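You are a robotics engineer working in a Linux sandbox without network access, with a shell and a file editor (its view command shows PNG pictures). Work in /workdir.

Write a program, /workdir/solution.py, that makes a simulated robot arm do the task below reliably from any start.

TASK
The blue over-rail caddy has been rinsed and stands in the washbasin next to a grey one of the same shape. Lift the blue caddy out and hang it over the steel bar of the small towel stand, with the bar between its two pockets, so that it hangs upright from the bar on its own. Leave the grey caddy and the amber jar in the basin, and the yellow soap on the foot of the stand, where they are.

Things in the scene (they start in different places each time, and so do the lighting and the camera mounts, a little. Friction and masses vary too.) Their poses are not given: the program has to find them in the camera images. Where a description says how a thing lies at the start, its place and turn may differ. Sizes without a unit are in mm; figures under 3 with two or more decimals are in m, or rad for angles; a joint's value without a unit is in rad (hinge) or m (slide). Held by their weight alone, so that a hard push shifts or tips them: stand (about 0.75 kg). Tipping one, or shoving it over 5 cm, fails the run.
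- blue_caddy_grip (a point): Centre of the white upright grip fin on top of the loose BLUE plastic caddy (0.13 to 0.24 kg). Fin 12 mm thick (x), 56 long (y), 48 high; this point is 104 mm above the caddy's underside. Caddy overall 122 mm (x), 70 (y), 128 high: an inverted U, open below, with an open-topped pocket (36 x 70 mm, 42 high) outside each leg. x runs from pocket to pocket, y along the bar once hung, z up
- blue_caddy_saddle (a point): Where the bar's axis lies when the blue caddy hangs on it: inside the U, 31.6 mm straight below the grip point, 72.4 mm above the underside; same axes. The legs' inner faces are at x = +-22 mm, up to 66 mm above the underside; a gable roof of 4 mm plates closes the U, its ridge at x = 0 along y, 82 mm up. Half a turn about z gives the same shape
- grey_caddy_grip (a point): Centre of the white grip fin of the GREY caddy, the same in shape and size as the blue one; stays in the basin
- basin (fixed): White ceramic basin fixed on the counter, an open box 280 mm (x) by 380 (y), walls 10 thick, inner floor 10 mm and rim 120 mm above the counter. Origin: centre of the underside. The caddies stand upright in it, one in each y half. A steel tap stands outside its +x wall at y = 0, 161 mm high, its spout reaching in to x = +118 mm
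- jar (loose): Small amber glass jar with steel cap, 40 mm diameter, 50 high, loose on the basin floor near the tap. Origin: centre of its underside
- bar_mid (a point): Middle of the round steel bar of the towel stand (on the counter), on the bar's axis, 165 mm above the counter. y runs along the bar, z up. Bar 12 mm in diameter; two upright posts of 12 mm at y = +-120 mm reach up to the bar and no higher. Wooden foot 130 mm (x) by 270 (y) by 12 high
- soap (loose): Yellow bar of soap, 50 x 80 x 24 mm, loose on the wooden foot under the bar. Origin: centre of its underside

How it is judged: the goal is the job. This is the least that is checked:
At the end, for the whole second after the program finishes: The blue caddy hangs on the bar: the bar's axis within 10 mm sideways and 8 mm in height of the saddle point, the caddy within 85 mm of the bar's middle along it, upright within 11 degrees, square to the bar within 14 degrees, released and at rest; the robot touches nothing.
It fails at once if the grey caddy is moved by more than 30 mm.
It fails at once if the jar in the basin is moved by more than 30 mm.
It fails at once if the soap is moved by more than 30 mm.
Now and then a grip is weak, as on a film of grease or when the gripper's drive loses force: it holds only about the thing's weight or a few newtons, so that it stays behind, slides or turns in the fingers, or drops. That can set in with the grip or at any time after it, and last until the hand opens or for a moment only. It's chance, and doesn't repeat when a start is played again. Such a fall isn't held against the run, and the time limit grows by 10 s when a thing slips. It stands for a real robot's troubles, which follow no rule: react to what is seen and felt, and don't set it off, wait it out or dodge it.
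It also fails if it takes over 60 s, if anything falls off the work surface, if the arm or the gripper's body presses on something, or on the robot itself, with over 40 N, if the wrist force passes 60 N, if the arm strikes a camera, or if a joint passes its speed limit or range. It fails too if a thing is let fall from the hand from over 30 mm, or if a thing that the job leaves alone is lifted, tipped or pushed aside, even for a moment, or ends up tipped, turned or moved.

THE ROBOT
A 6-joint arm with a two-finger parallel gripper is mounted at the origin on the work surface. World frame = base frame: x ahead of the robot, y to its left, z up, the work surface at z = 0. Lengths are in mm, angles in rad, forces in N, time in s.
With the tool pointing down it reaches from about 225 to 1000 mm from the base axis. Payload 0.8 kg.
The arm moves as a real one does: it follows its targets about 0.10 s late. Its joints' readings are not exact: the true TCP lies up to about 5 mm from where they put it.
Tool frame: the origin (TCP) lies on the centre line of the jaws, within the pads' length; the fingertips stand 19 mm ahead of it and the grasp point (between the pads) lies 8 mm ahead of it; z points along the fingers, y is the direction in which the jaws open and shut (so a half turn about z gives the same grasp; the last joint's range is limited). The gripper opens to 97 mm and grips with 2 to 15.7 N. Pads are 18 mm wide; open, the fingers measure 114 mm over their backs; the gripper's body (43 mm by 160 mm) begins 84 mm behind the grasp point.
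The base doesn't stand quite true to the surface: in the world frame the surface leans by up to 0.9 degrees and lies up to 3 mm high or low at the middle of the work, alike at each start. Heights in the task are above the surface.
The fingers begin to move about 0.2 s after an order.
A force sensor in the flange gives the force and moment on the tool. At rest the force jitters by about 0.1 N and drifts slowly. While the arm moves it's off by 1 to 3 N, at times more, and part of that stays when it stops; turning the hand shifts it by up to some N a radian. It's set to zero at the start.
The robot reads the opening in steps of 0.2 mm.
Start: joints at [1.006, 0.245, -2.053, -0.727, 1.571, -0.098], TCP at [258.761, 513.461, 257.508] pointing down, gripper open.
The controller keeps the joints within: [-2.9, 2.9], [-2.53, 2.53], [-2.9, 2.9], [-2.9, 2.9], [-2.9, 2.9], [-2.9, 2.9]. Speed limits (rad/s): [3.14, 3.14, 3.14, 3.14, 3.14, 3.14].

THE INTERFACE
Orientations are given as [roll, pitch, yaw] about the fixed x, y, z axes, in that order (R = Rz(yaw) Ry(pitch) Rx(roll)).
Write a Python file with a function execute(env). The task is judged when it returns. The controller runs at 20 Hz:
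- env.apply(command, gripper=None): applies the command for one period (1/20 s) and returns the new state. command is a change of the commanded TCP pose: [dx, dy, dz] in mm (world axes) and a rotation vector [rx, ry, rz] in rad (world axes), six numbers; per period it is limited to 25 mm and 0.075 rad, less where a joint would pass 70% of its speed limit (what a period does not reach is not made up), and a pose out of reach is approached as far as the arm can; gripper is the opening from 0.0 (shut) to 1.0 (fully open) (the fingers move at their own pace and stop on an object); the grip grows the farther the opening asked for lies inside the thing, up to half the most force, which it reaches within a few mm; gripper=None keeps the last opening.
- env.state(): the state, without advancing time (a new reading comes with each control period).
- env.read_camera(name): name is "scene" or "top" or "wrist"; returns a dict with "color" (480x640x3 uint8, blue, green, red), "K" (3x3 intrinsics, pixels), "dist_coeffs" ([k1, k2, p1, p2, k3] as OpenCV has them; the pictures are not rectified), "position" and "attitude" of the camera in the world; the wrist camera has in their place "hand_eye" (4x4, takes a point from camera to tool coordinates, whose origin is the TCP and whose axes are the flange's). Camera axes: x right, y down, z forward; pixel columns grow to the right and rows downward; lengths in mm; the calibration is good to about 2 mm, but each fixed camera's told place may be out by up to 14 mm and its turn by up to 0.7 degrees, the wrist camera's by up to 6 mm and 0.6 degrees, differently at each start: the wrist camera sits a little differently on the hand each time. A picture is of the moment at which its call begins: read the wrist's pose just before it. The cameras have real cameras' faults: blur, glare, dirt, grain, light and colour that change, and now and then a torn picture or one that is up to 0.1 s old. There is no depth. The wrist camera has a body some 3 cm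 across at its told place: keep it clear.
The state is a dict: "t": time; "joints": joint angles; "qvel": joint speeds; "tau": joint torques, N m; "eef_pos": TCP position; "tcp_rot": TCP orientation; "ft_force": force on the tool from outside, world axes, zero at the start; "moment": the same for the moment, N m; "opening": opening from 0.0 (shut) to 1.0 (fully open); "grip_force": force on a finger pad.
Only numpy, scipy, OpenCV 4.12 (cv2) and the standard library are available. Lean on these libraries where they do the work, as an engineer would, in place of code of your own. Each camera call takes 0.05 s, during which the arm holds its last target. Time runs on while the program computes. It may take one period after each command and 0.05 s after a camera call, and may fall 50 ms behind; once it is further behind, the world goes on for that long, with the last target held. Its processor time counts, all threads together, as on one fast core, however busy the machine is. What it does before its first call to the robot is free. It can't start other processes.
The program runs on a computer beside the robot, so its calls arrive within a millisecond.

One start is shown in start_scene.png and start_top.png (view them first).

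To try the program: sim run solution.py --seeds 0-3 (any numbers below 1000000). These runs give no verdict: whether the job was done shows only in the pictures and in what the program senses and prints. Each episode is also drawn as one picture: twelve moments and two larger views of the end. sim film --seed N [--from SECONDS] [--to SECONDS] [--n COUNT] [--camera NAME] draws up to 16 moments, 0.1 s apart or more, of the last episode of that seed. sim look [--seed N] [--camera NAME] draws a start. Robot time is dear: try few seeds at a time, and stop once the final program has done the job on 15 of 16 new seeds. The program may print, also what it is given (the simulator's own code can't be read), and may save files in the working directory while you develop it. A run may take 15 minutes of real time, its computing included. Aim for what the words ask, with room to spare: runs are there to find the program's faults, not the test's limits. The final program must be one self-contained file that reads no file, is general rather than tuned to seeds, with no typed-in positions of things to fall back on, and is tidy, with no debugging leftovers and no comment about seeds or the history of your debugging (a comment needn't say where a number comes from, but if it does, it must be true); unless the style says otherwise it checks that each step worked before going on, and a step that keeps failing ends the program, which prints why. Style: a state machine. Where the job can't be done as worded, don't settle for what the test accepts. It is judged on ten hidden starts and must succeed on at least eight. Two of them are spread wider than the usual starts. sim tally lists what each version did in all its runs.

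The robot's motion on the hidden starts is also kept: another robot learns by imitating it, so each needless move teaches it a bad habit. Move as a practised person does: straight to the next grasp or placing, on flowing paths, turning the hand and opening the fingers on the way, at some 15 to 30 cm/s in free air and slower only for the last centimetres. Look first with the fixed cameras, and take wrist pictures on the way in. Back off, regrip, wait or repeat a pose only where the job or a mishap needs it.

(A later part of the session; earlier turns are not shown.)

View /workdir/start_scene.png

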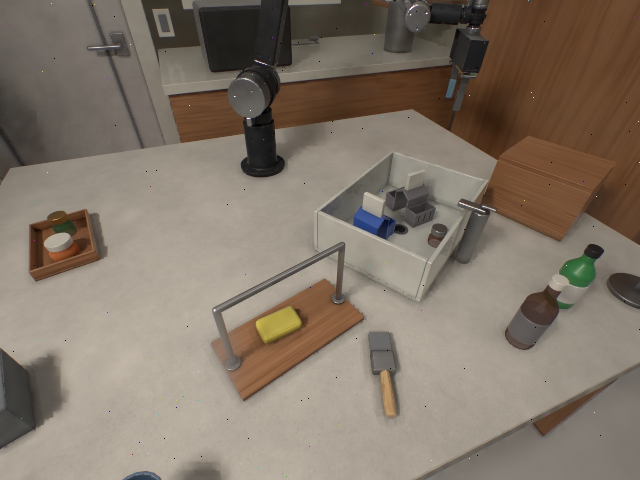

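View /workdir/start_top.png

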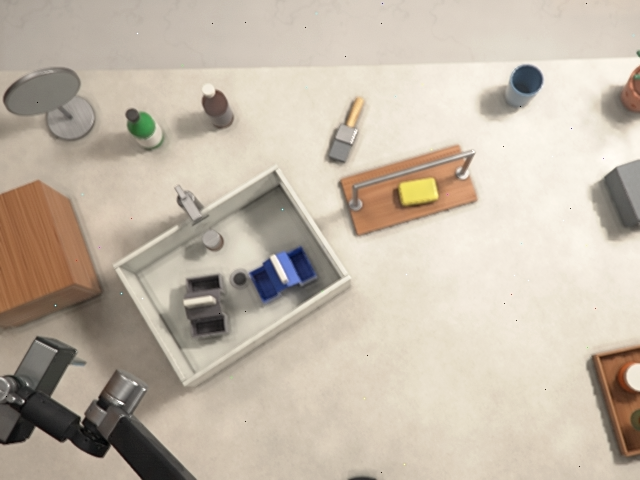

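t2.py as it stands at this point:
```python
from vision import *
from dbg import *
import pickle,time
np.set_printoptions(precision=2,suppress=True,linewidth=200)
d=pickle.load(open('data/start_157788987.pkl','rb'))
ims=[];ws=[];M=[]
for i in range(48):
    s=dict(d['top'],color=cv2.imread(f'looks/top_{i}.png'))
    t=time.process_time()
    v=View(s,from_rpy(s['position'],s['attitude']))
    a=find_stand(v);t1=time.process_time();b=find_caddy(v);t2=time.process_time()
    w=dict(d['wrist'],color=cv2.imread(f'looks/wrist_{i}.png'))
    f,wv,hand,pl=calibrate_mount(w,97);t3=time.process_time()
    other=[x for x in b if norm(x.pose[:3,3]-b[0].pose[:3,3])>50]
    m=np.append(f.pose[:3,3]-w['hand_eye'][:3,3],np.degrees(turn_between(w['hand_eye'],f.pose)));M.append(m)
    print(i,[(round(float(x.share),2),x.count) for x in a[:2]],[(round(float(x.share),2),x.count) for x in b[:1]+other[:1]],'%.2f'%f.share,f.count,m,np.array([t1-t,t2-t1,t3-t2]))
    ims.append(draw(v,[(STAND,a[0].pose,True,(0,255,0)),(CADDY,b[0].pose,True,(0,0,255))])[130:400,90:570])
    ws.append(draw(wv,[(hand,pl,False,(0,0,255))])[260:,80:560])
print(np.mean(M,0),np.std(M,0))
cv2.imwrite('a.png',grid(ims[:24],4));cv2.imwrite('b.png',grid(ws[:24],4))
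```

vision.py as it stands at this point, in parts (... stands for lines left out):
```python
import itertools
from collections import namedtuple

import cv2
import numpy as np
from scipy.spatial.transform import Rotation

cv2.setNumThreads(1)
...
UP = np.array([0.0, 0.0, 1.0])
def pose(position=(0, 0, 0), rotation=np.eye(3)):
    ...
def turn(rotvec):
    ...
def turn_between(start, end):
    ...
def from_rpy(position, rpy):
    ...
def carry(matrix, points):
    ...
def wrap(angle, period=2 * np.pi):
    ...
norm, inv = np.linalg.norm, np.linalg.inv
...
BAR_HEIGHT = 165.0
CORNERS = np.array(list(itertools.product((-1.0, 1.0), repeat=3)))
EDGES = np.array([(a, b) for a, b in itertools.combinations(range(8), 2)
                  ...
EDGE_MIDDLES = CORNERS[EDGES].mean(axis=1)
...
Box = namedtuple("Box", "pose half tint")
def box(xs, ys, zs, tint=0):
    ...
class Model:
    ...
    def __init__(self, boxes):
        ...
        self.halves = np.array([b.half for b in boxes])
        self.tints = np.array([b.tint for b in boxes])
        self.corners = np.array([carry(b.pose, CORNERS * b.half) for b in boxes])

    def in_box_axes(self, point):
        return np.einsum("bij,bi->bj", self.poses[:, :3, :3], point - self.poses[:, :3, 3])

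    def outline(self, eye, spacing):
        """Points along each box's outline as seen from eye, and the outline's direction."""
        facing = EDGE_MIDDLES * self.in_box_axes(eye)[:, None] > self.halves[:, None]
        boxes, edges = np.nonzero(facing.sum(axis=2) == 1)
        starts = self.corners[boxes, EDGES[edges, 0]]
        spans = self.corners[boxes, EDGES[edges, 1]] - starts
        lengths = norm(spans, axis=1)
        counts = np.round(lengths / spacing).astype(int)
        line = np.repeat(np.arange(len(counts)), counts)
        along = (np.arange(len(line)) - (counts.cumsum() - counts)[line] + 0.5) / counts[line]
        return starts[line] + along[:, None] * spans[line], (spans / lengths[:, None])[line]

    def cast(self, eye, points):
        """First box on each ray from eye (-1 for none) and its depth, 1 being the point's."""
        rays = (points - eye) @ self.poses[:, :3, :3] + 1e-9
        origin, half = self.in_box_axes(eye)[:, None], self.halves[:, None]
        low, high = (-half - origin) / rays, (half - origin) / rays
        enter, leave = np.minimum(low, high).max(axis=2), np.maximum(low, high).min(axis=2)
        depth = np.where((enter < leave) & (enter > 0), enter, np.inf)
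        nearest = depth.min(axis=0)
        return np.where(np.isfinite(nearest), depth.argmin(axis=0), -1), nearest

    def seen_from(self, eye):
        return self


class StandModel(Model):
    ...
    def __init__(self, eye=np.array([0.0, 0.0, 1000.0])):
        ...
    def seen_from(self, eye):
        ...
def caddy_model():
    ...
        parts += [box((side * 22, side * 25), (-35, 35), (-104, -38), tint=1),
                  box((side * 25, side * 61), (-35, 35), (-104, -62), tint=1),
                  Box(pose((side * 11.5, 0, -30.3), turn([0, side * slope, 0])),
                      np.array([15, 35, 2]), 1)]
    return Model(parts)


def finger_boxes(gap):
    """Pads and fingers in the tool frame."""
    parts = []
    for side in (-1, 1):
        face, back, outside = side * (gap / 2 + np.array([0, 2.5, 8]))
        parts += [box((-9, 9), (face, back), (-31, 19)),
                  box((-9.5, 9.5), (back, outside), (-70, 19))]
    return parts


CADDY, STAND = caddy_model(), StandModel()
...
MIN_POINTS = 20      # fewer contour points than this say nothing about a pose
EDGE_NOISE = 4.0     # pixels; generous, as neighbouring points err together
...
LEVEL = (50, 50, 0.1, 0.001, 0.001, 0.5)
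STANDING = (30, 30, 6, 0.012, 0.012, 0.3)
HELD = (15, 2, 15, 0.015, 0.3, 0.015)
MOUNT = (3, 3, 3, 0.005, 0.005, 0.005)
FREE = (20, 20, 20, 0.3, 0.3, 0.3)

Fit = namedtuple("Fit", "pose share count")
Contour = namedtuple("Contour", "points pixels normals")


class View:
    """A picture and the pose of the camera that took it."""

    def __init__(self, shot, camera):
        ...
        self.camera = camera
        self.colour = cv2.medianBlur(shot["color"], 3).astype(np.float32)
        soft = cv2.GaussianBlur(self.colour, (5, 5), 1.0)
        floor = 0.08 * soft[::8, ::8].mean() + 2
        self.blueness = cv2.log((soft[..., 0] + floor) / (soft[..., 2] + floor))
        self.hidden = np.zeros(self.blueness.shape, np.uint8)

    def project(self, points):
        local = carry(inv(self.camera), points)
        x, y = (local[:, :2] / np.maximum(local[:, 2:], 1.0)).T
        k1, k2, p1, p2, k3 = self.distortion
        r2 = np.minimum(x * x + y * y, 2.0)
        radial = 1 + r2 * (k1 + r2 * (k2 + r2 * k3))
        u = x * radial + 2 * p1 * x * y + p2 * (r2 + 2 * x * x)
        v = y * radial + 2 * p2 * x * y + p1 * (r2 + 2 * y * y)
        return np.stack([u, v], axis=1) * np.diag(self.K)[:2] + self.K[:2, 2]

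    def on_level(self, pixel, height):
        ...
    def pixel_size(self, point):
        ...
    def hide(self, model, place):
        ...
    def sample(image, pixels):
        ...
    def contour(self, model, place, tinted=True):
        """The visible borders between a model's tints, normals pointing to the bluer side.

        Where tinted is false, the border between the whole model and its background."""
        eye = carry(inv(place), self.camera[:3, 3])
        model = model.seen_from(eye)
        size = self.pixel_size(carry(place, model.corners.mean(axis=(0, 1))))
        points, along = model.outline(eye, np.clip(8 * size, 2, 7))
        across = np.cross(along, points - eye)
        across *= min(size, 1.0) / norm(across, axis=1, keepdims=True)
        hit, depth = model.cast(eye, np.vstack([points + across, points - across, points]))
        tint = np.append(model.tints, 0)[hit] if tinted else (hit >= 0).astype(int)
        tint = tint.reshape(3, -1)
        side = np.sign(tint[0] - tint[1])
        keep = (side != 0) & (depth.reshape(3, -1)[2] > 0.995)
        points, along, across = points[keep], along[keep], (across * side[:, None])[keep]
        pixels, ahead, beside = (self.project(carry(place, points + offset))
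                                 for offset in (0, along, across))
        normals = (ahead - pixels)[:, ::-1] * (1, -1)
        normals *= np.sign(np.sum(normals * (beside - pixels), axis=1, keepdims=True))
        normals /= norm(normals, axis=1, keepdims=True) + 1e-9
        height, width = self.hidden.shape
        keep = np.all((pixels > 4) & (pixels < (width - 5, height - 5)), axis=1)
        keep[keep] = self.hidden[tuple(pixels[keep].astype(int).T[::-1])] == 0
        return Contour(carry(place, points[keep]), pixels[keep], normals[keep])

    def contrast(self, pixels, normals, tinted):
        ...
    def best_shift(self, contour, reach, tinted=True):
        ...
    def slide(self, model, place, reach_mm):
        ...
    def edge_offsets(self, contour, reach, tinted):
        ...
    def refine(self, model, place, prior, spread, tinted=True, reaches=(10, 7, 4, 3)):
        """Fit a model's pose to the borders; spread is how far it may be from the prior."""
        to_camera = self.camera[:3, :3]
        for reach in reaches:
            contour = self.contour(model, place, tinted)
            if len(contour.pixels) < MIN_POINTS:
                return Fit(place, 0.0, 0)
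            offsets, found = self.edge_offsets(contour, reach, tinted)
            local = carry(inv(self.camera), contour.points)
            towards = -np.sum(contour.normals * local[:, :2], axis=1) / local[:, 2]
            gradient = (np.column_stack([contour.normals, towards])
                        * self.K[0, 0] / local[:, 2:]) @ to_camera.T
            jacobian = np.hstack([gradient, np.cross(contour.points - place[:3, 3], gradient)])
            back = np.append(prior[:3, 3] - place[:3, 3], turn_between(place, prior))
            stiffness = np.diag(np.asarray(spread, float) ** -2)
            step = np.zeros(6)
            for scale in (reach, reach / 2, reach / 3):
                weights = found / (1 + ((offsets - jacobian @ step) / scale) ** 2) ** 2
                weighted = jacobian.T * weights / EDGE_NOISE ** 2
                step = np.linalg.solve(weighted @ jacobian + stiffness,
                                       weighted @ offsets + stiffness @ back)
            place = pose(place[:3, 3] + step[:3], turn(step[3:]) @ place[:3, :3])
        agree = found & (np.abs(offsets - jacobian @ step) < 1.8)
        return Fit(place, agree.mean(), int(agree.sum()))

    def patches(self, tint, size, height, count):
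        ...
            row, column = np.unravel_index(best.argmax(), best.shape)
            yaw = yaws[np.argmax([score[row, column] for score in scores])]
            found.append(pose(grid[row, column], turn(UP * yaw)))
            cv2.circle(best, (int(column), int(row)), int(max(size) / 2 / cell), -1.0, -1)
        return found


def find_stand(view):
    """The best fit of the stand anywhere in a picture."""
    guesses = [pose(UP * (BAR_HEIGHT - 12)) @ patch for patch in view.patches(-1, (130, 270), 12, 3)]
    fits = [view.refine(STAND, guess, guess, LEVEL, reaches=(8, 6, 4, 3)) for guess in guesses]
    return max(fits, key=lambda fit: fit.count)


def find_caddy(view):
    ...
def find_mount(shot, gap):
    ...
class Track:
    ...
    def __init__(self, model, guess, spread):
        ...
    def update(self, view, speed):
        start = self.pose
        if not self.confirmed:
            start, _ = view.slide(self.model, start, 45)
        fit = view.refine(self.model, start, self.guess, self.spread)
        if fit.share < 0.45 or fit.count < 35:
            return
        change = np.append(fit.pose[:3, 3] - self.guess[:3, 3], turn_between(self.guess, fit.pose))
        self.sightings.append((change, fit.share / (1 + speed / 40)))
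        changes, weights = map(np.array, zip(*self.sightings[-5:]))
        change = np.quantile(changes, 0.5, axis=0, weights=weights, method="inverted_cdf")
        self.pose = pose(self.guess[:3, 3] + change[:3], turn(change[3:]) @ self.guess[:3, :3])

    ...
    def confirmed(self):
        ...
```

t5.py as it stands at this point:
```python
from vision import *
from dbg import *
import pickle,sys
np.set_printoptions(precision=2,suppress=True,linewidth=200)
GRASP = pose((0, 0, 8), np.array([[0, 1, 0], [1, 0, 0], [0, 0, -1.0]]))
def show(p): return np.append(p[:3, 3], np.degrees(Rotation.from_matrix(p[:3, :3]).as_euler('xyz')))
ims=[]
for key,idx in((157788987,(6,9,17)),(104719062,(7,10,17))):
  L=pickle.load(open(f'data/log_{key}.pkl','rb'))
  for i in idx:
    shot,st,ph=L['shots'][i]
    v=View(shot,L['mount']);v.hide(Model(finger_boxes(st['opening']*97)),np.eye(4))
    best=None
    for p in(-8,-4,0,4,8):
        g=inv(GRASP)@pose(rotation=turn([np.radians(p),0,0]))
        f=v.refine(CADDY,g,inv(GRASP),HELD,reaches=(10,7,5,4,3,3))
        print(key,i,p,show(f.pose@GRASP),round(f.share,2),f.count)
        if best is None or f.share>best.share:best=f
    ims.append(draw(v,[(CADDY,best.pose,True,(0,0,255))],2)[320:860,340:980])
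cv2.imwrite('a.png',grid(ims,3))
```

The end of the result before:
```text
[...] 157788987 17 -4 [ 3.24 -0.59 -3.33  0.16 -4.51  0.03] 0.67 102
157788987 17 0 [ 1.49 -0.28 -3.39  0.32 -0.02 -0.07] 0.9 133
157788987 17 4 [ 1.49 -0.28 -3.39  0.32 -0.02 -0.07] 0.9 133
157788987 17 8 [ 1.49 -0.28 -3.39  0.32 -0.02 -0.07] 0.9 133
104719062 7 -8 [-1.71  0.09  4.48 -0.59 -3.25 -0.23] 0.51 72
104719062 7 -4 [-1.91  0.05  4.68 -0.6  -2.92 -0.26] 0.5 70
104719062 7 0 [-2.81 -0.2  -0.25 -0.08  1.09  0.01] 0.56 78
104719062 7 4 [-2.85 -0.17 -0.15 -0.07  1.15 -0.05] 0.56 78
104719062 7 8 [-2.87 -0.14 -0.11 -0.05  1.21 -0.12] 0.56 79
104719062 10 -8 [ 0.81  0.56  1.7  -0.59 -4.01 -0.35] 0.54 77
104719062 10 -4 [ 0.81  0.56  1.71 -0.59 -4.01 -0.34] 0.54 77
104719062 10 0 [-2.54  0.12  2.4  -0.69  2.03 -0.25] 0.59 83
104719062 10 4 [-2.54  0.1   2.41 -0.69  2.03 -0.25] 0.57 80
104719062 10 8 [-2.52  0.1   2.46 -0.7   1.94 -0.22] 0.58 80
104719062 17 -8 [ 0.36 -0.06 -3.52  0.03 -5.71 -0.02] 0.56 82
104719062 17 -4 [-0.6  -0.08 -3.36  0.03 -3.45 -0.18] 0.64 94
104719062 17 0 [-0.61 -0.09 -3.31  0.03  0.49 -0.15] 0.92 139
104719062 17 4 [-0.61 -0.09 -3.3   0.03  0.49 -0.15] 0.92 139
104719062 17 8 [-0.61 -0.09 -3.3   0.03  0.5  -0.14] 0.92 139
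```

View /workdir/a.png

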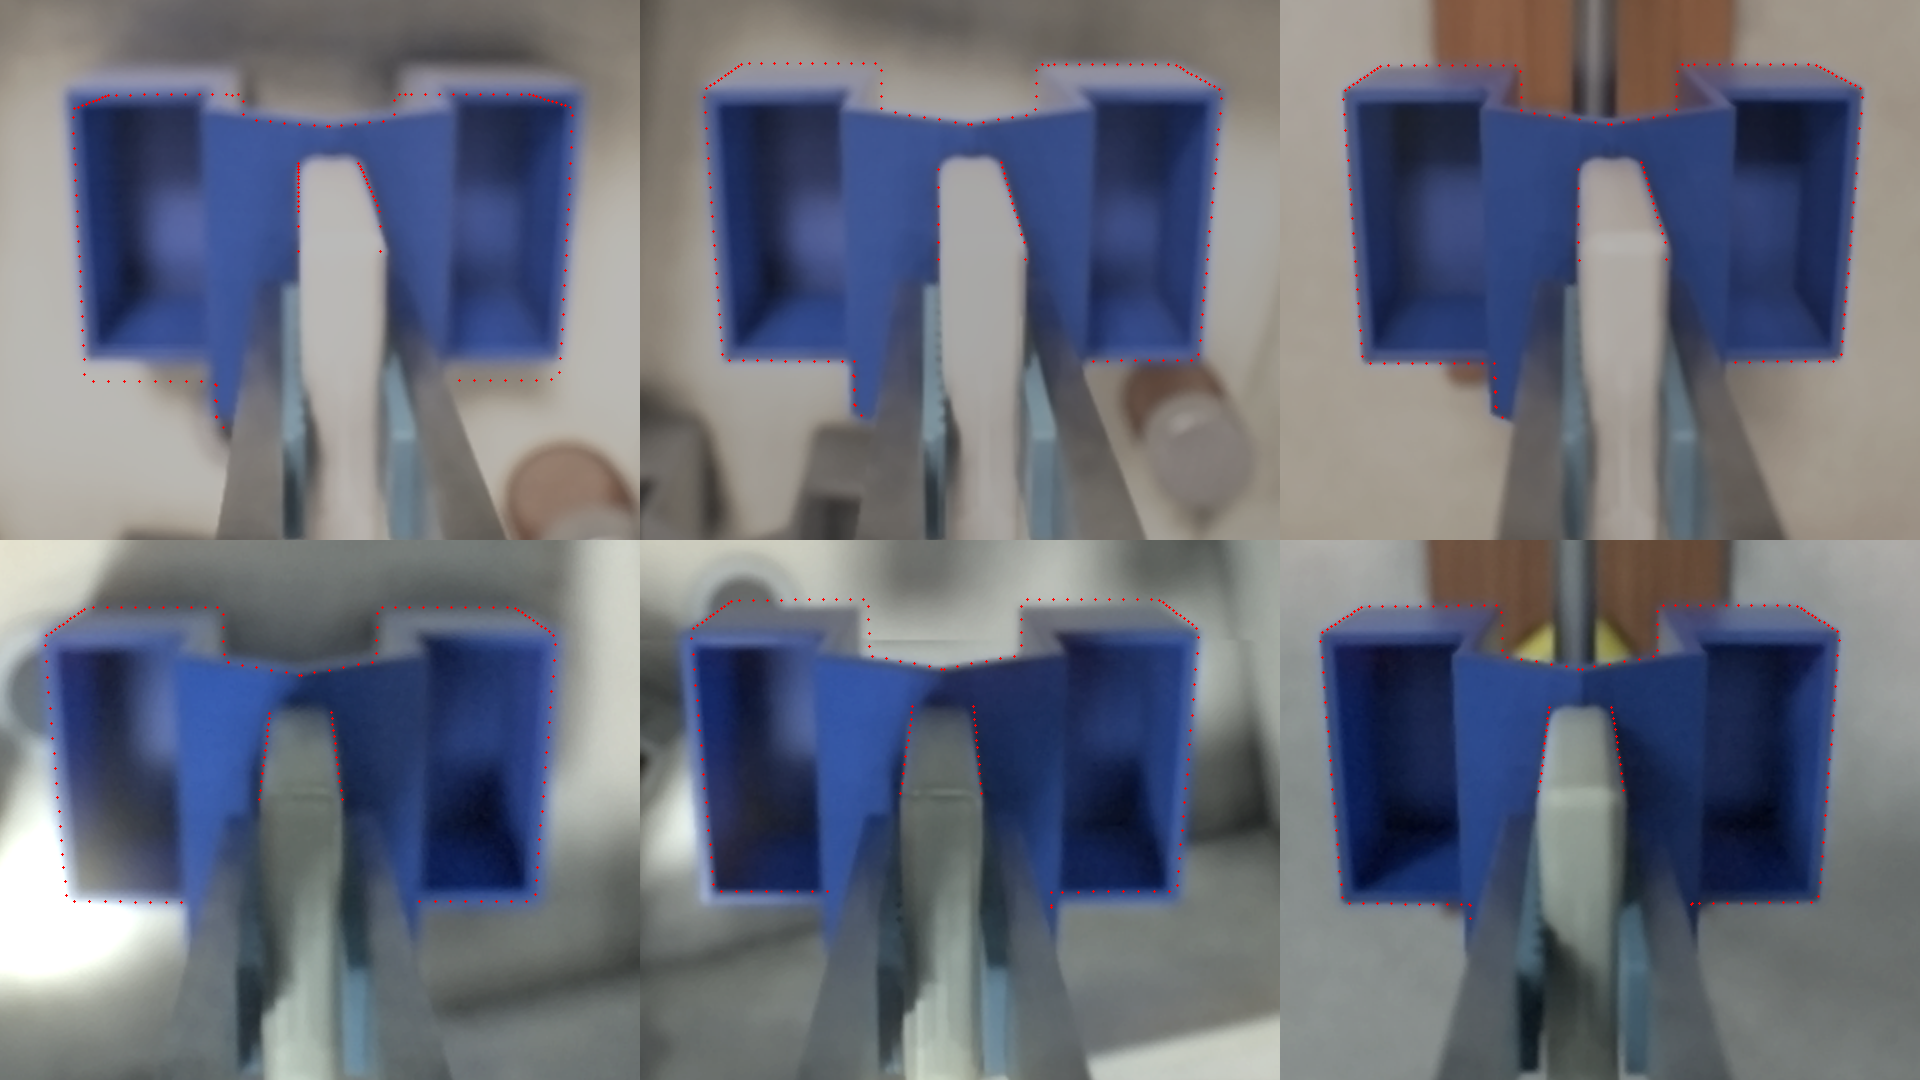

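```bash
cd /workdir; python3 - <<'E'
s=open('vision.py').read()
a=s.index("    def outline(");b=s.index("    def cast(")
s=s[:a]+'''    def outline(self, eye, spacing):
        """Points along each box's outline as seen from eye, its direction there, and a weight.

        A coloured face seen at a grazing angle mirrors its surroundings and loses its colour,
        so the outline beside it gets little weight."""
        eyes = self.in_box_axes(eye)
        overlook = EDGE_MIDDLES * eyes[:, None] - self.halves[:, None]
        boxes, edges = np.nonzero((overlook > 0).sum(axis=2) == 1)
        overlook = overlook[boxes, edges]
        grazing = overlook.max(axis=1) / norm(eyes[boxes], axis=1)
        breadth = 2 * np.sum(self.halves[boxes] * np.abs(EDGE_MIDDLES[edges]) * (overlook <= 0), axis=1)
        weights = np.where((self.tints[boxes] != 0) & (grazing < 0.25) & (grazing * breadth > 2), 0.15, 1)
        starts = self.corners[boxes, EDGES[edges, 0]]
        spans = self.corners[boxes, EDGES[edges, 1]] - starts
        lengths = norm(spans, axis=1)
        counts = np.round(lengths / spacing).astype(int)
        line = np.repeat(np.arange(len(counts)), counts)
        along = (np.arange(len(line)) - (counts.cumsum() - counts)[line] + 0.5) / counts[line]
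        points = starts[line] + along[:, None] * spans[line]
        return points, (spans / lengths[:, None])[line], weights[line]

'''+s[b:]
s=s.replace('"points pixels normals")','"points pixels normals weights")')
s=s.replace("points, along = model.outline","points, along, weights = model.outline")
s=s.replace("points, along, across = points[keep], along[keep], (across * side[:, None])[keep]","points, along, weights = points[keep], along[keep], weights[keep]\n        across = (across * side[:, None])[keep]")
s=s.replace("pixels[keep], normals[keep])","pixels[keep], normals[keep], weights[keep])")
s=s.replace("weights = found / (1 +","weights = found * contour.weights / (1 +")
s=s.replace("Fit(place, agree.mean(), int(agree.sum()))","Fit(place, np.average(agree, weights=contour.weights), int(agree.sum()))")
s=s.replace('''def finger_boxes(gap):''','''def hand_model(gap):
    """All of the hand that the wrist camera can see: fingers, their slides and the body."""
    return Model(finger_boxes(gap) + [box((-22, 17), (-80, 80), (-75, -58))])


def finger_boxes(gap):''')
open('vision.py','w').write(s)
E
sed -i 's/Model(finger_boxes(st\[.opening.\]\*97))/hand_model(st["opening"]*97)/' t5.py t4.py; sed -i 's/ims.append(draw(v,\[(CADDY,best.pose,True,(0,0,255))\],2)\[320:860,340:980\])/v.colour[...,1]+=40*v.hidden;ims.append(draw(v,[(CADDY,best.pose,True,(0,0,255))],2)[320:,340:980])/' t5.py; python3 t5.py; python3 t2.py 2>&1 | tail -3
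```

View /workdir/a.png

```text
157788987 6 -8 [ 0.23 -0.11 -0.07  0.3  -0.   -0.11] 0.84 87
157788987 6 -4 [ 0.22 -0.11 -0.05  0.3  -0.   -0.11] 0.84 87
157788987 6 0 [ 0.23 -0.11 -0.05  0.3  -0.01 -0.11] 0.84 87
157788987 6 4 [ 0.23 -0.11 -0.05  0.3  -0.01 -0.11] 0.84 87
157788987 6 8 [ 0.23 -0.11 -0.05  0.3   0.   -0.11] 0.84 87
157788987 9 -8 [ 1.22 -0.46 -2.61  0.28  0.21  0.19] 0.85 90
157788987 9 -4 [ 1.22 -0.46 -2.63  0.28  0.21  0.2 ] 0.86 91
157788987 9 0 [ 1.22 -0.46 -2.64  0.28  0.21  0.2 ] 0.86 91
157788987 9 4 [ 1.22 -0.46 -2.64  0.28  0.22  0.2 ] 0.86 91
157788987 9 8 [ 1.22 -0.46 -2.62  0.28  0.21  0.2 ] 0.86 91
157788987 17 -8 [ 1.39 -0.27 -3.42  0.34  0.11 -0.03] 0.9 133
157788987 17 -4 [ 1.39 -0.27 -3.42  0.34  0.1  -0.03] 0.9 133
157788987 17 0 [ 1.39 -0.27 -3.42  0.34  0.11 -0.02] 0.9 133
157788987 17 4 [ 1.39 -0.27 -3.43  0.34  0.11 -0.03] 0.9 133
157788987 17 8 [ 1.39 -0.27 -3.42  0.34  0.1  -0.03] 0.9 133
104719062 7 -8 [-2.6  -0.15  2.32 -0.47 -0.43 -0.02] 0.55 56
104719062 7 -4 [-2.89 -0.14 -0.08 -0.07  1.17 -0.12] 0.67 79
104719062 7 0 [-2.89 -0.14 -0.07 -0.07  1.17 -0.11] 0.67 78
104719062 7 4 [-3.65 -0.18 -0.61 -0.15  3.83 -0.04] 0.62 61
104719062 7 8 [-3.68 -0.19 -0.68 -0.17  3.93 -0.  ] 0.62 62
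104719062 10 -8 [-2.51  0.15  2.11 -0.71  2.13 -0.36] 0.82 86
104719062 10 -4 [-2.49  0.16  2.11 -0.7   2.12 -0.39] 0.83 88
104719062 10 0 [-2.5   0.16  2.1  -0.71  2.15 -0.38] 0.83 85
104719062 10 4 [-2.47  0.18  1.99 -0.72  2.15 -0.42] 0.82 83
104719062 10 8 [-2.49  0.17  2.06 -0.71  2.16 -0.39] 0.82 84
104719062 17 -8 [-0.81 -0.1  -3.36  0.03  0.69 -0.11] 0.91 141
104719062 17 -4 [-0.68 -0.1  -3.37  0.04  0.62 -0.11] 0.9 140
104719062 17 0 [-0.68 -0.1  -3.37  0.04  0.62 -0.11] 0.9 140
104719062 17 4 [-0.68 -0.1  -3.37  0.04  0.61 -0.11] 0.9 140
104719062 17 8 [-0.68 -0.1  -3.37  0.04  0.62 -0.11] 0.9 140
    f,wv,hand,pl=calibrate_mount(w,97);t3=time.process_time()
                 ^^^^^^^^^^^^^^^
NameError: name 'calibrate_mount' is not defined
```

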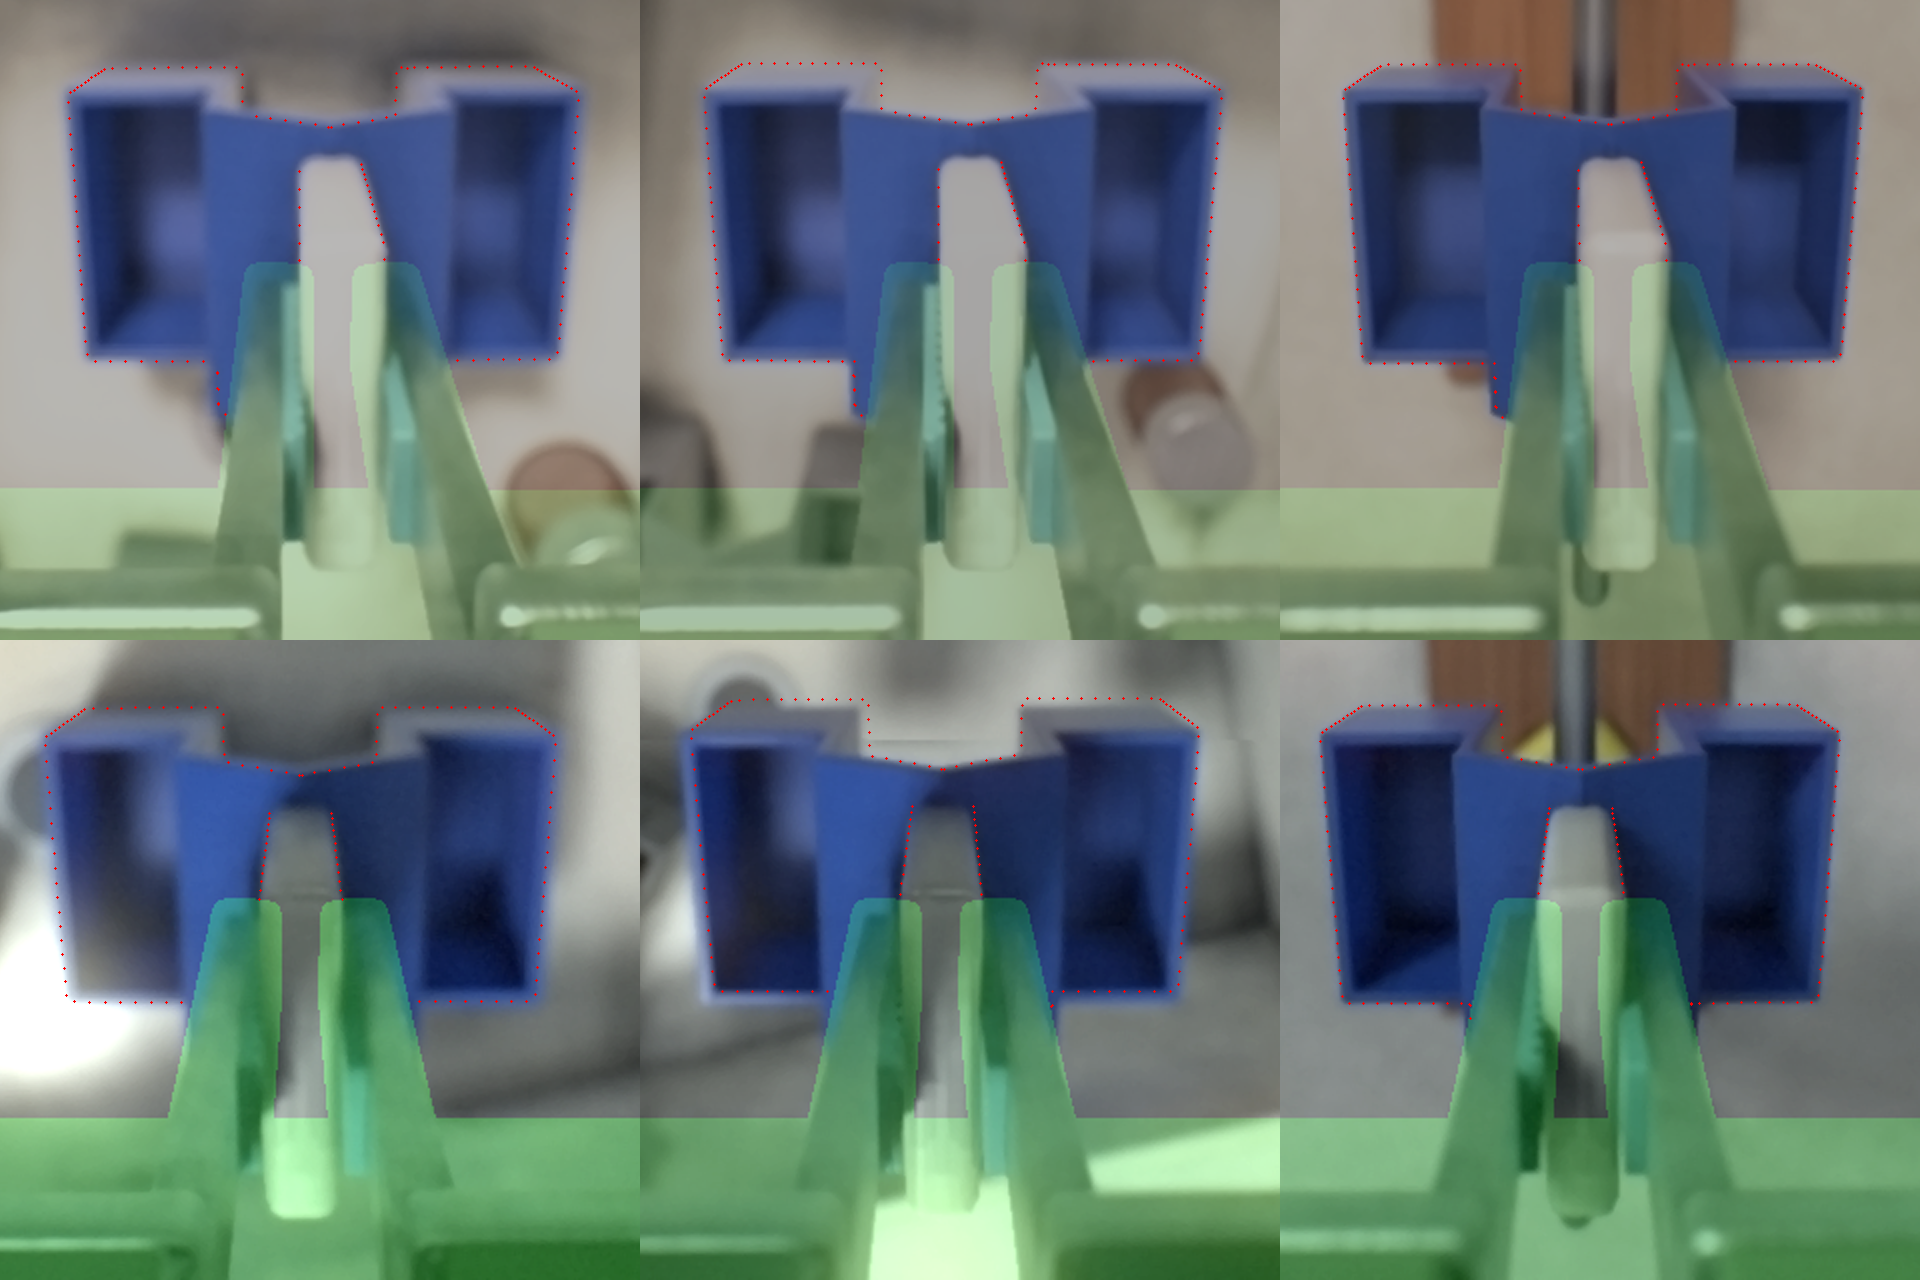

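```bash
cd /workdir; sed -i 's/box((-22, 17), (-80, 80), (-75, -58))/box((-22, 13), (-80, 80), (-75, -58))/' vision.py
cat > task.py <<'E'


# --------------------------------------------------------------------- arm

PERIOD = 0.05
FULL_GAP = 97.0
OPEN_GAP = 42.0
TRAVEL_SPEED = 280.0
TURN_SPEED = 1.25
ARM_OFFSET = 56.0        # of the hand from the plane in which the arm bends
LAST_JOINT_RANGE = 2.7


def pursue(velocity, error, limit, acceleration, dt):
    """The next velocity of a smooth approach that comes to rest where the error is nil."""
    distance, soft = norm(error), acceleration / 14
    speed = min(limit, np.sqrt(2 * acceleration * distance + soft ** 2) - soft)
    change = error * speed / max(distance, 1e-9) - velocity
    return velocity + change * min(1.0, 1.3 * acceleration * dt / max(norm(change), 1e-9))


def raised(place, height):
    return pose(UP * height) @ place


def yaw_of(tool):
    return np.arctan2(tool[1, 1], tool[0, 1]) + np.pi / 2


def last_joint(tool):
    """The last joint's angle with the hand pointing down at a pose."""
    x, y = tool[:2, 3]
    return wrap(np.arctan2(y, x) - np.arcsin(ARM_OFFSET / np.hypot(x, y)) - yaw_of(tool))


class Arm:
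    """Moves the hand smoothly towards goals that may change at any time."""

    def __init__(self, env):
        self.env = env
        self.state = env.state()
        self.target = self.tool
        self.clock = self.moved = self.time
        self.pictured = -np.inf
        self.across, self.rise, self.spin = np.zeros(2), np.zeros(1), np.zeros(3)
        self.wanted_gap = FULL_GAP
        self.mount = None

    @property
    def tool(self):
        return from_rpy(self.state["eef_pos"], self.state["tcp_rot"])

    @property
    def time(self):
        return self.state["t"]

    @property
    def gap(self):
        return self.state["opening"] * FULL_GAP

    @property
    def speed(self):
        """Roughly how fast the scene moves past the wrist camera, mm/s."""
        return norm(self.across) + 0.5 * norm(self.rise) + 70 * norm(self.spin)

    def miss(self, goal):
        """How far the hand is from being straight above a goal and turned like it, mm."""
        return norm(goal[:2, 3] - self.tool[:2, 3]) + 60 * norm(turn_between(self.tool, goal))

    def height_over(self, goal):
        return self.tool[2, 3] - goal[2, 3]

    def step(self, goal, pace=1.0, climb=220.0, look_every=np.inf):
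        """Move for one period; returns a wrist view when one is due.

        The target is held while a picture is taken, so the steps around it are longer."""
        now = self.env.state()["t"]
        look = now + PERIOD - self.pictured > look_every - 0.01
        until = now + PERIOD * (1.5 if look else 1)
        dt, self.clock = min(until - self.clock, 1.5 * PERIOD) / 3, until
        ahead = self.target
        for _ in range(3):
            error = goal[:3, 3] - ahead[:3, 3]
            self.across = pursue(self.across, error[:2], pace * TRAVEL_SPEED, 550, dt)
            self.rise = pursue(self.rise, error[2:], climb, 600, dt)
            self.spin = pursue(self.spin, turn_between(ahead, goal), pace * TURN_SPEED, 3, dt)
            ahead = pose(ahead[:3, 3] + np.append(self.across, self.rise) * dt,
                         turn(self.spin * dt) @ ahead[:3, :3])
        self.send(ahead[:3, 3] - self.target[:3, 3], turn_between(self.target, ahead))
        return self.wrist_view() if look else None

    def send(self, move, twist):
        """Apply a step, shortened to what the controller follows in full."""
        x, y = self.target[:2, 3]
        swing = (x * move[1] - y * move[0]) / (x * x + y * y)
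        scale = 1 / max(1, norm(move) / 24.5, norm(twist) / 0.074, abs(swing - twist[2]) / 0.1)
        move, twist = move * scale, twist * scale
        self.state = self.env.apply(np.append(move, twist), self.wanted_gap / FULL_GAP)
        self.target = pose(self.target[:3, 3] + move, turn(twist) @ self.target[:3, :3])
        if norm(move) + 60 * norm(twist) > 0.3:
            self.moved = self.time
        elif self.time - self.moved > 0.4 and self.miss(self.target) > 4:
            self.target = self.tool    # the controller has dropped part of a step

    def halt(self):
        self.across, self.rise, self.spin = np.zeros(2), np.zeros(1), np.zeros(3)

    def stopping_place(self):
        """Where the hand comes to rest if it brakes now."""
        return pose(np.append(self.across * (norm(self.across) / 1100 + 0.1), 0)) @ self.target

    def wrist_shot(self):
        self.state = self.env.state()
        self.pictured = self.time
        return self.env.read_camera("wrist")

    def wrist_view(self):
        shot = self.wrist_shot()
        view = View(shot, self.tool @ self.mount)
        view.hide(hand_model(self.gap), self.tool)
        return view

    def fixed_view(self, name):
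        shot = self.env.read_camera(name)
        return View(shot, from_rpy(shot["position"], shot["attitude"]))


# --------------------------------------------------------------------- job

GRASP = pose((0, 0, 8), np.array([[0, 1, 0], [1, 0, 0], [0, 0, -1.0]]))    # hand in caddy axes
HUNG = pose((0, 0, 31.6))                                                  # caddy in bar axes
HALF_TURN = pose(rotation=turn(UP * np.pi))
RIM_HEIGHT = 120.0
CARRY_HEIGHT = 200.0     # of the caddy's underside; clears the tap and the bar
FIN_GAPS = (9.0, 16.0)
SLIP = 10.0
TOUCH_FORCE = 2.8
TIME_LIMIT = 57.0
MAX_VISITS = 4


class GiveUp(Exception):
    """The job can't go on."""


class Job:
    """The state machine: each state is a method that returns the next state, or None."""

    def __init__(self, env):
        self.arm = Arm(env)
        self.caddy = self.stand = None    # tracks
        self.held = inv(GRASP)            # the caddy in tool axes
        self.mount_share = 0.0

    def run(self):
        state, visits = self.survey, Counter()
        while state:
            visits[state.__name__] += 1
            if visits[state.__name__] > MAX_VISITS:
                raise GiveUp(f"'{state.__name__}' was tried {MAX_VISITS} times")
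            self.say(state.__name__)
            state = state()

    # -- helpers

    def say(self, text):
        print(f"{self.arm.time:5.2f} s  {text}")

    def during(self, seconds):
        """Loop for a while, within the time limit."""
        end = self.arm.time + seconds
        while self.arm.time < end:
            if self.arm.time > TIME_LIMIT:
                raise GiveUp("out of time")
            yield

    def calibrate(self):
        fit = find_mount(self.arm.wrist_shot(), self.arm.gap)
        if fit.share >= self.mount_share:
            self.arm.mount, self.mount_share = fit.pose, fit.share

    def plan(self, caddy, stand):
        """Both things look the same after half a turn: take the ways that turn the hand least."""
        def cost(pair):
            hands = [self.arm.tool] + [place @ GRASP for place in pair]
            turns = np.abs(wrap(np.diff([yaw_of(hand) for hand in hands])))
            joints = np.array([last_joint(hand) for hand in hands])
            swings = np.diff([np.arctan2(hand[1, 3], hand[0, 3]) for hand in hands])
            reached = joints[0] + np.cumsum(swings - wrap(np.diff([yaw_of(hand) for hand in hands])))
            return turns.sum() + 20 * np.maximum(np.abs(reached) - LAST_JOINT_RANGE + 0.15, 0).sum()

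        caddy, stand = min(itertools.product((caddy, caddy @ HALF_TURN), (stand, stand @ HALF_TURN)),
                           key=cost)
        self.caddy, self.stand = Track(CADDY, caddy, STANDING), Track(STAND, stand, STANDING)

    def has_fin(self):
        return FIN_GAPS[0] < self.arm.gap < FIN_GAPS[1]

    def underside(self, tool):
        return carry(tool @ self.held, CADDY.corners.reshape(-1, 3))[:, 2].min()

    def slid(self):
        """How far the caddy has slid out of the fingers."""
        return self.held[2, 3] - inv(GRASP)[2, 3]

    def watch_held(self, view):
        """Update the caddy's pose in the hand."""
        view = view.relative_to(self.arm.tool)
        best = None
        for slide, pitch in ((0, 0), (12, 0), (24, 0), (0, 0.2), (0, -0.2)):
            guess = pose(UP * slide) @ self.held @ pose(rotation=turn([pitch, 0, 0]))
            fit = view.refine(CADDY, guess, inv(GRASP), HELD)
            best = fit if best is None or fit.share > best.share else best
            if best.share > 0.6:
                break
        if best.share > 0.55:
            self.held = best.pose

    def hanging_hand(self):
        """The hand's pose at which the held caddy sits on the middle of the bar."""
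        seat = self.stand.pose @ HUNG
        seat[:3, :3] = turn(UP * np.arctan2(seat[1, 0], seat[0, 0]))
        pitch = turn_between(inv(GRASP), self.held)[1]
        tilt = np.sign(pitch) * np.interp(abs(pitch), [0.05, 0.1, 0.5], [0, 0.1, 0.5])
        hand = seat @ GRASP @ pose(rotation=turn([0, -tilt, 0]))
        hand[:3, 3] = self.stand.pose[:3, 3] - hand[:3, :3] @ (self.held @ inv(HUNG))[:3, 3]
        return hand

    def lower_until_touch(self, aim):
        """Lower the held caddy to where aim() says it comes to rest, until the wrist feels it."""
        arm, loads = self.arm, []
        for _ in self.during(5):
            if not self.has_fin():
                return False
            goal = aim()
            height = arm.height_over(goal)
            loads.append(arm.state["ft_force"][2])
            pushed = loads[-1] - np.median(loads[-20:]) > TOUCH_FORCE + abs(arm.rise[0]) / 30
            if pushed or height < -7:
                arm.halt()
                return height < 10
            view = arm.step(raised(goal, -12), climb=np.interp(height, [6, 45], [14, 130]),
                            look_every=0.2 if height > 14 else np.inf)
            if view:
                self.watch_held(view)
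        return False

    def open_fingers(self):
        arm = self.arm
        arm.wanted_gap = OPEN_GAP
        place = arm.target
        for _ in self.during(2):
            arm.step(place)
            if arm.gap > OPEN_GAP / 2:
                return
        raise GiveUp("the fingers don't open")

    def hangs(self, view):
        """Whether a view shows the caddy seated on the bar."""
        seat = self.stand.pose @ HUNG
        fit = view.refine(CADDY, view.slide(CADDY, seat, 30)[0], seat, FREE)
        offset = inv(self.stand.pose) @ fit.pose @ inv(HUNG)
        angles = np.degrees(turn_between(np.eye(4), offset))
        self.say(f"caddy on bar: {offset[:3, 3].round(1)} mm, {angles.round(1)} deg, fit {fit.share:.2f}")
        return fit.share > 0.5 and np.all(np.abs(offset[:3, 3]) < (8, 70, 9)) and norm(angles) < 10

    # -- states

    def survey(self):
        """Find the caddy and the stand with the fixed cameras."""
        self.calibrate()
        caddy = stand = None
        for name in ("top", "top", "scene", "top", "scene"):
            view = self.arm.fixed_view(name)
            caddy = caddy or trusted(find_caddy(view), 0.52)
            stand = stand or trusted(find_stand(view), 0.45, 100)
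            if caddy and stand:
                self.plan(caddy.pose, stand.pose)
                return self.reach
        raise GiveUp(f"the {'stand' if caddy else 'blue caddy'} is not to be seen")

    def reach(self):
        """Swing over the caddy and down around its fin, steering by the wrist camera."""
        arm = self.arm
        arm.wanted_gap = OPEN_GAP
        waited = 0
        for _ in self.during(9):
            goal = self.caddy.pose @ GRASP
            miss, height = arm.miss(goal), arm.height_over(goal)
            if height < 7 and miss < 5 and self.caddy.confirmed:
                return self.grip
            above = np.interp(miss, [6, 13, 70], [0, 45, 135])
            if not self.caddy.confirmed:
                above, waited = max(above, 90), waited + (miss < 10)
                if waited > 20:
                    break
            view = arm.step(raised(goal, above), climb=np.interp(height, [25, 80], [90, 170]),
                            look_every=0.2 if miss < 130 and height > 30 else np.inf)
            if view:
                self.caddy.update(view, arm.speed)
        self.say("no clear sight of the caddy")
        return self.search

    def grip(self):
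        arm = self.arm
        arm.wanted_gap = 0.0
        goal, firm = self.caddy.pose @ GRASP, 0
        for _ in self.during(1.5):
            arm.step(goal, climb=90)
            firm = firm + 1 if self.has_fin() and arm.state["grip_force"] > 0.3 else 0
            if firm == 2:
                self.held = inv(GRASP)
                return self.lift
        self.say(f"no fin between the fingers (gap {arm.gap:.1f} mm)")
        return self.search

    def lift(self):
        """Straight up until the caddy is past the basin's rim."""
        arm, start = self.arm, self.caddy.pose @ GRASP
        for _ in self.during(4):
            if not self.has_fin():
                self.say("the caddy has slipped out")
                return self.search
            if self.slid() > SLIP:
                self.say(f"the caddy has slid by {self.slid():.0f} mm")
                return self.set_down
            if self.underside(arm.tool) > RIM_HEIGHT:
                return self.transfer
            risen = arm.height_over(start)
            view = arm.step(raised(start, CARRY_HEIGHT), climb=np.interp(risen, [2, 15], [60, 240]),
                            look_every=0.2 if risen > 8 else np.inf)
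            if view:
                self.watch_held(view)
        raise GiveUp("the caddy doesn't come up")

    def transfer(self):
        """Swing over the bar and lower the caddy's legs around it, steering by the wrist camera."""
        arm = self.arm
        for _ in self.during(10):
            if not self.has_fin():
                self.say("the caddy has slipped out")
                return self.search
            goal = self.hanging_hand()
            miss, height = arm.miss(goal), arm.height_over(goal)
            if height < 40 and miss < 6 and self.stand.confirmed:
                return self.seat
            hover = CARRY_HEIGHT - self.underside(goal)
            above = np.interp(miss, [5, 11, 40], [0, hover - 18, hover]) if self.stand.confirmed else hover
            clear = np.interp(self.underside(arm.target), [RIM_HEIGHT + 15, BAR_HEIGHT + 15], [0, 1])
            view = arm.step(raised(goal, above), pace=clear if miss > 25 else 1,
                            climb=220 if miss > 25 else np.interp(height, [6, 45, 80], [14, 130, 160]),
                            look_every=0.2 if miss < 130 else 0.4)
            if view:
                self.watch_held(view)
                if miss < 130:
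                    view.hide(CADDY, arm.tool @ self.held)
                    self.stand.update(view, arm.speed)
        raise GiveUp("no clear sight of the bar")

    def seat(self):
        if self.lower_until_touch(self.hanging_hand):
            self.say(f"touched at {self.arm.height_over(self.hanging_hand()):.1f}")
            return self.release
        if not self.has_fin():
            return self.release
        self.say("the caddy met something before it was seated")
        return self.back_off

    def back_off(self):
        """Lift the caddy clear of the bar to sight it afresh."""
        arm = self.arm
        goal = raised(arm.target, CARRY_HEIGHT - self.underside(arm.target))
        for _ in self.during(2):
            arm.step(goal)
            if arm.height_over(goal) > -15:
                break
        self.stand = Track(STAND, self.stand.pose, STANDING)
        return self.transfer

    def release(self):
        """Let go, draw the fingers up off the fin, and see that the caddy hangs."""
        arm = self.arm
        self.open_fingers()
        goal = raised(arm.target, 65)
        good = 0
        for _ in self.during(2):
            view = arm.step(goal, climb=180, look_every=0.2 if arm.height_over(goal) > -25 else np.inf)
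            if view:
                good = good + 1 if self.hangs(view) else 0
                if good == 2:
                    return None
        self.say("the caddy doesn't hang on the bar")
        return self.search

    def set_down(self):
        """Put a sliding caddy back where it stood, to grip it anew."""
        if self.lower_until_touch(lambda: raised(self.caddy.pose @ GRASP, self.slid())):
            self.open_fingers()
        elif self.has_fin():
            return self.lift
        return self.search

    def search(self):
        """Find the caddy again after a mishap."""
        arm = self.arm
        arm.wanted_gap = OPEN_GAP
        goal = arm.stopping_place()
        goal[2, 3] = max(goal[2, 3], 230)
        for _ in self.during(2):
            arm.step(goal)
            if arm.speed < 15 and arm.gap > OPEN_GAP - 5:
                break
        for name in ("wrist", "wrist", "top", "scene"):
            view = arm.wrist_view() if name == "wrist" else arm.fixed_view(name)
            fit = trusted(find_caddy(view), 0.55)
            if fit:
                self.plan(fit.pose, self.stand.pose)
                return self.reach
        raise GiveUp("the caddy is nowhere to be seen standing upright")


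def execute(env):
    try:
        Job(env).run()
        print("done: the blue caddy hangs on the bar")
    except GiveUp as reason:
        print(f"stopped: {reason}")
E
python3 - <<'E'
s=open('/workdir/vision.py').read()
s=s.replace("import itertools\nfrom collections import namedtuple","import copy\nimport itertools\nfrom collections import Counter, namedtuple")
s=s.replace('''    def project(self''','''    def relative_to(self, frame):
        """The same view, with poses counted from another frame."""
        view = copy.copy(self)
        view.camera = inv(frame) @ self.camera
        return view

    def project(self''')
s=s.replace('''def find_stand(''','''def trusted(fit, share, count=35):
    return fit if fit.share >= share and fit.count >= count else None


def find_stand(''')
s=s.replace("if fit.share < 0.45 or fit.count < 35:","if not trusted(fit, 0.45):")
open('/workdir/vision.py','w').write(s)
E
cat > logtail.py <<'E'


_execute = execute
def execute(env):
    import pickle
    L = dict(steps=[], shots=[])
    class E:
        def state(s): return env.state()
        def apply(s, c, g=None):
            st = env.apply(c, g); L['steps'].append((st, np.array(c), g)); return st
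        def read_camera(s, n):
            st = env.state(); r = env.read_camera(n); L['shots'].append((n, r, st)); return r
    job = Job(E())
    L['held'] = []
    wh = job.watch_held
    def w(view):
        wh(view); L['held'].append((job.arm.time, job.held))
    job.watch_held = w
    try:
        job.run(); print('done')
    except GiveUp as r:
        print('stopped', r)
    finally:
        key = int(L['shots'][0][1]['color'].sum()); print('key', key, 'mount', round(job.mount_share, 2), 'slid', [round(float(h[2, 3]) - 8) for t, h in L['held']])
        L['mount'] = job.arm.mount; L['stand'] = job.stand and job.stand.pose; L['caddy'] = job.caddy and job.caddy.pose
        pickle.dump(L, open(f'/workdir/data/run_{key}.pkl', 'wb'))
E
cat vision.py task.py logtail.py > dev.py; sim run dev.py --seeds 2-7
```

```text
seed 2: ran (11.82 s, 0.17 s of it while the program computed)
  peaks (forces smoothed over 0.04 s; joint_speed as a share of its limit): {'wrist_N': 9.64, 'joint_speed': 0.3}
  printed:
     0.00 s  survey
     0.00 s  reach
     4.72 s  grip
     5.22 s  lift
     6.17 s  transfer
     9.02 s  seat
     9.42 s  touched at 1.2
     9.42 s  release
    10.27 s  caddy on bar: [0.1 1.2 0.1] mm, [0.8 1.5 0.3] deg, fit 0.88
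    10.47 s  caddy on bar: [ 0.3  1.2 -0.3] mm, [1.  1.5 0.3] deg, fit 0.83
    done
    key 97115709 mount 0.89 slid [-3, -3, -3, -3, -3, -3, -3, -3, -3, -3, -3, -3, -3, -3]
seed 3: ran (10.07 s, 0.17 s of it while the program computed)
  peaks (forces smoothed over 0.04 s; joint_speed as a share of its limit): {'wrist_N': 7.7, 'joint_speed': 0.28}
  printed:
     0.00 s  survey
     0.00 s  reach
     2.92 s  grip
     3.42 s  lift
     4.32 s  transfer
     7.32 s  seat
     7.67 s  touched at 3.2
     7.67 s  release
     8.52 s  caddy on bar: [ 1.2 -0.5  6.2] mm, [-0.5  0.7  0.3] deg, fit 0.93
     8.72 s  caddy on bar: [ 1.2 -1.1  3.5] mm, [-0.3  0.7  0.3] deg, fit 0.84
    done
    key 78925706 mount 0.77 slid [0, -2, -2, 2, 2, -3, -3, -3, -3, -3, -3, -3, -3, -2, -2]
seed 4: ran (11.82 s, 0.17 s of it while the program computed)
  peaks (forces smoothed over 0.04 s; joint_speed as a share of its limit): {'wrist_N': 6.31, 'joint_speed': 0.27}
  printed:
     0.00 s  survey
     0.00 s  reach
     4.57 s  grip
     5.07 s  lift
     6.02 s  transfer
     8.67 s  seat
     9.42 s  touched at -3.2
     9.42 s  release
    10.27 s  caddy on bar: [ 0.5  0.5 -4.3] mm, [0.4 1.4 0.3] deg, fit 0.84
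    10.47 s  caddy on bar: [ 0.5  0.5 -4.7] mm, [0.4 1.3 0.2] deg, fit 0.83
    done
    key 97053946 mount 0.73 slid [0, 4, 8, 7, 2, 1, -3, -3, -3, -3, -3, -3, -3, -3]
seed 5: ran (10.06 s, 0.21 s of it while the program computed)
  peaks (forces smoothed over 0.04 s; joint_speed as a share of its limit): {'wrist_N': 7.64, 'joint_speed': 0.6}
  printed:
     0.00 s  survey
     0.00 s  reach
     2.41 s  grip
     2.91 s  lift
     3.81 s  transfer
     7.31 s  seat
     7.66 s  touched at 3.7
     7.66 s  release
     8.51 s  caddy on bar: [ 2.3 -0.7  2.6] mm, [0.2 0.5 0.4] deg, fit 0.91
     8.71 s  caddy on bar: [ 2.4 -0.7  2.2] mm, [0.  0.5 0.4] deg, fit 0.91
    done
    key 63779460 mount 0.8 slid [6, 5, 4, 4, -1, -1, -1, -1, -1, -1, -1, -1, -1, -1, -1, -1]
seed 6: ran (11.51 s, 0.16 s of it while the program computed)
  peaks (forces smoothed over 0.04 s; joint_speed as a share of its limit): {'wrist_N': 9.55, 'joint_speed': 0.54}
  printed:
     0.00 s  survey
     0.00 s  reach
     4.31 s  grip
     4.81 s  lift
     5.71 s  transfer
     8.76 s  seat
     9.11 s  touched at 4.4
     9.11 s  release
     9.96 s  caddy on bar: [1.3 1.3 3.5] mm, [0.8 1.9 0.5] deg, fit 0.80
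    10.16 s  caddy on bar: [1.3 1.3 3.3] mm, [0.9 2.  0.5] deg, fit 0.80
    done
    key 107840305 mount 0.75 slid [0, 1, 0, 0, -5, -5, -5, -5, -5, -5, -5, -5, -5, -5, -5]
seed 7: ran (9.62 s, 0.17 s of it while the program computed)
  peaks (forces smoothed over 0.04 s; joint_speed as a share of its limit): {'wrist_N': 8.36, 'joint_speed': 0.53}
  printed:
     0.00 s  survey
     0.00 s  reach
     2.23 s  grip
     2.73 s  lift
     3.62 s  transfer
     6.92 s  seat
     7.22 s  touched at 5.5
     7.22 s  release
     8.07 s  caddy on bar: [-0.1 -3.6  4.5] mm, [-0.   2.6 -0.4] deg, fit 0.82
     8.28 s  caddy on bar: [-0.  -3.6  4. ] mm, [-0.1  2.7 -0.4] deg, fit 0.86
    done
    key 87684522 mount 0.74 slid [1, 3, 3, 2, -2, -2, -2, -2, -2, -2, -2, -2, -2, -2, -2]
seed 2 drawn, picture: /workdir/pics/film_10_2.png
seed 3 drawn, picture: /workdir/pics/film_10_3.png
seed 4 drawn, picture: /workdir/pics/film_10_4.png
seed 5 drawn, picture: /workdir/pics/film_10_5.png
seed 6 drawn, picture: /workdir/pics/film_10_6.png
seed 7 drawn, picture: /workdir/pics/film_10_7.png
6 run
```

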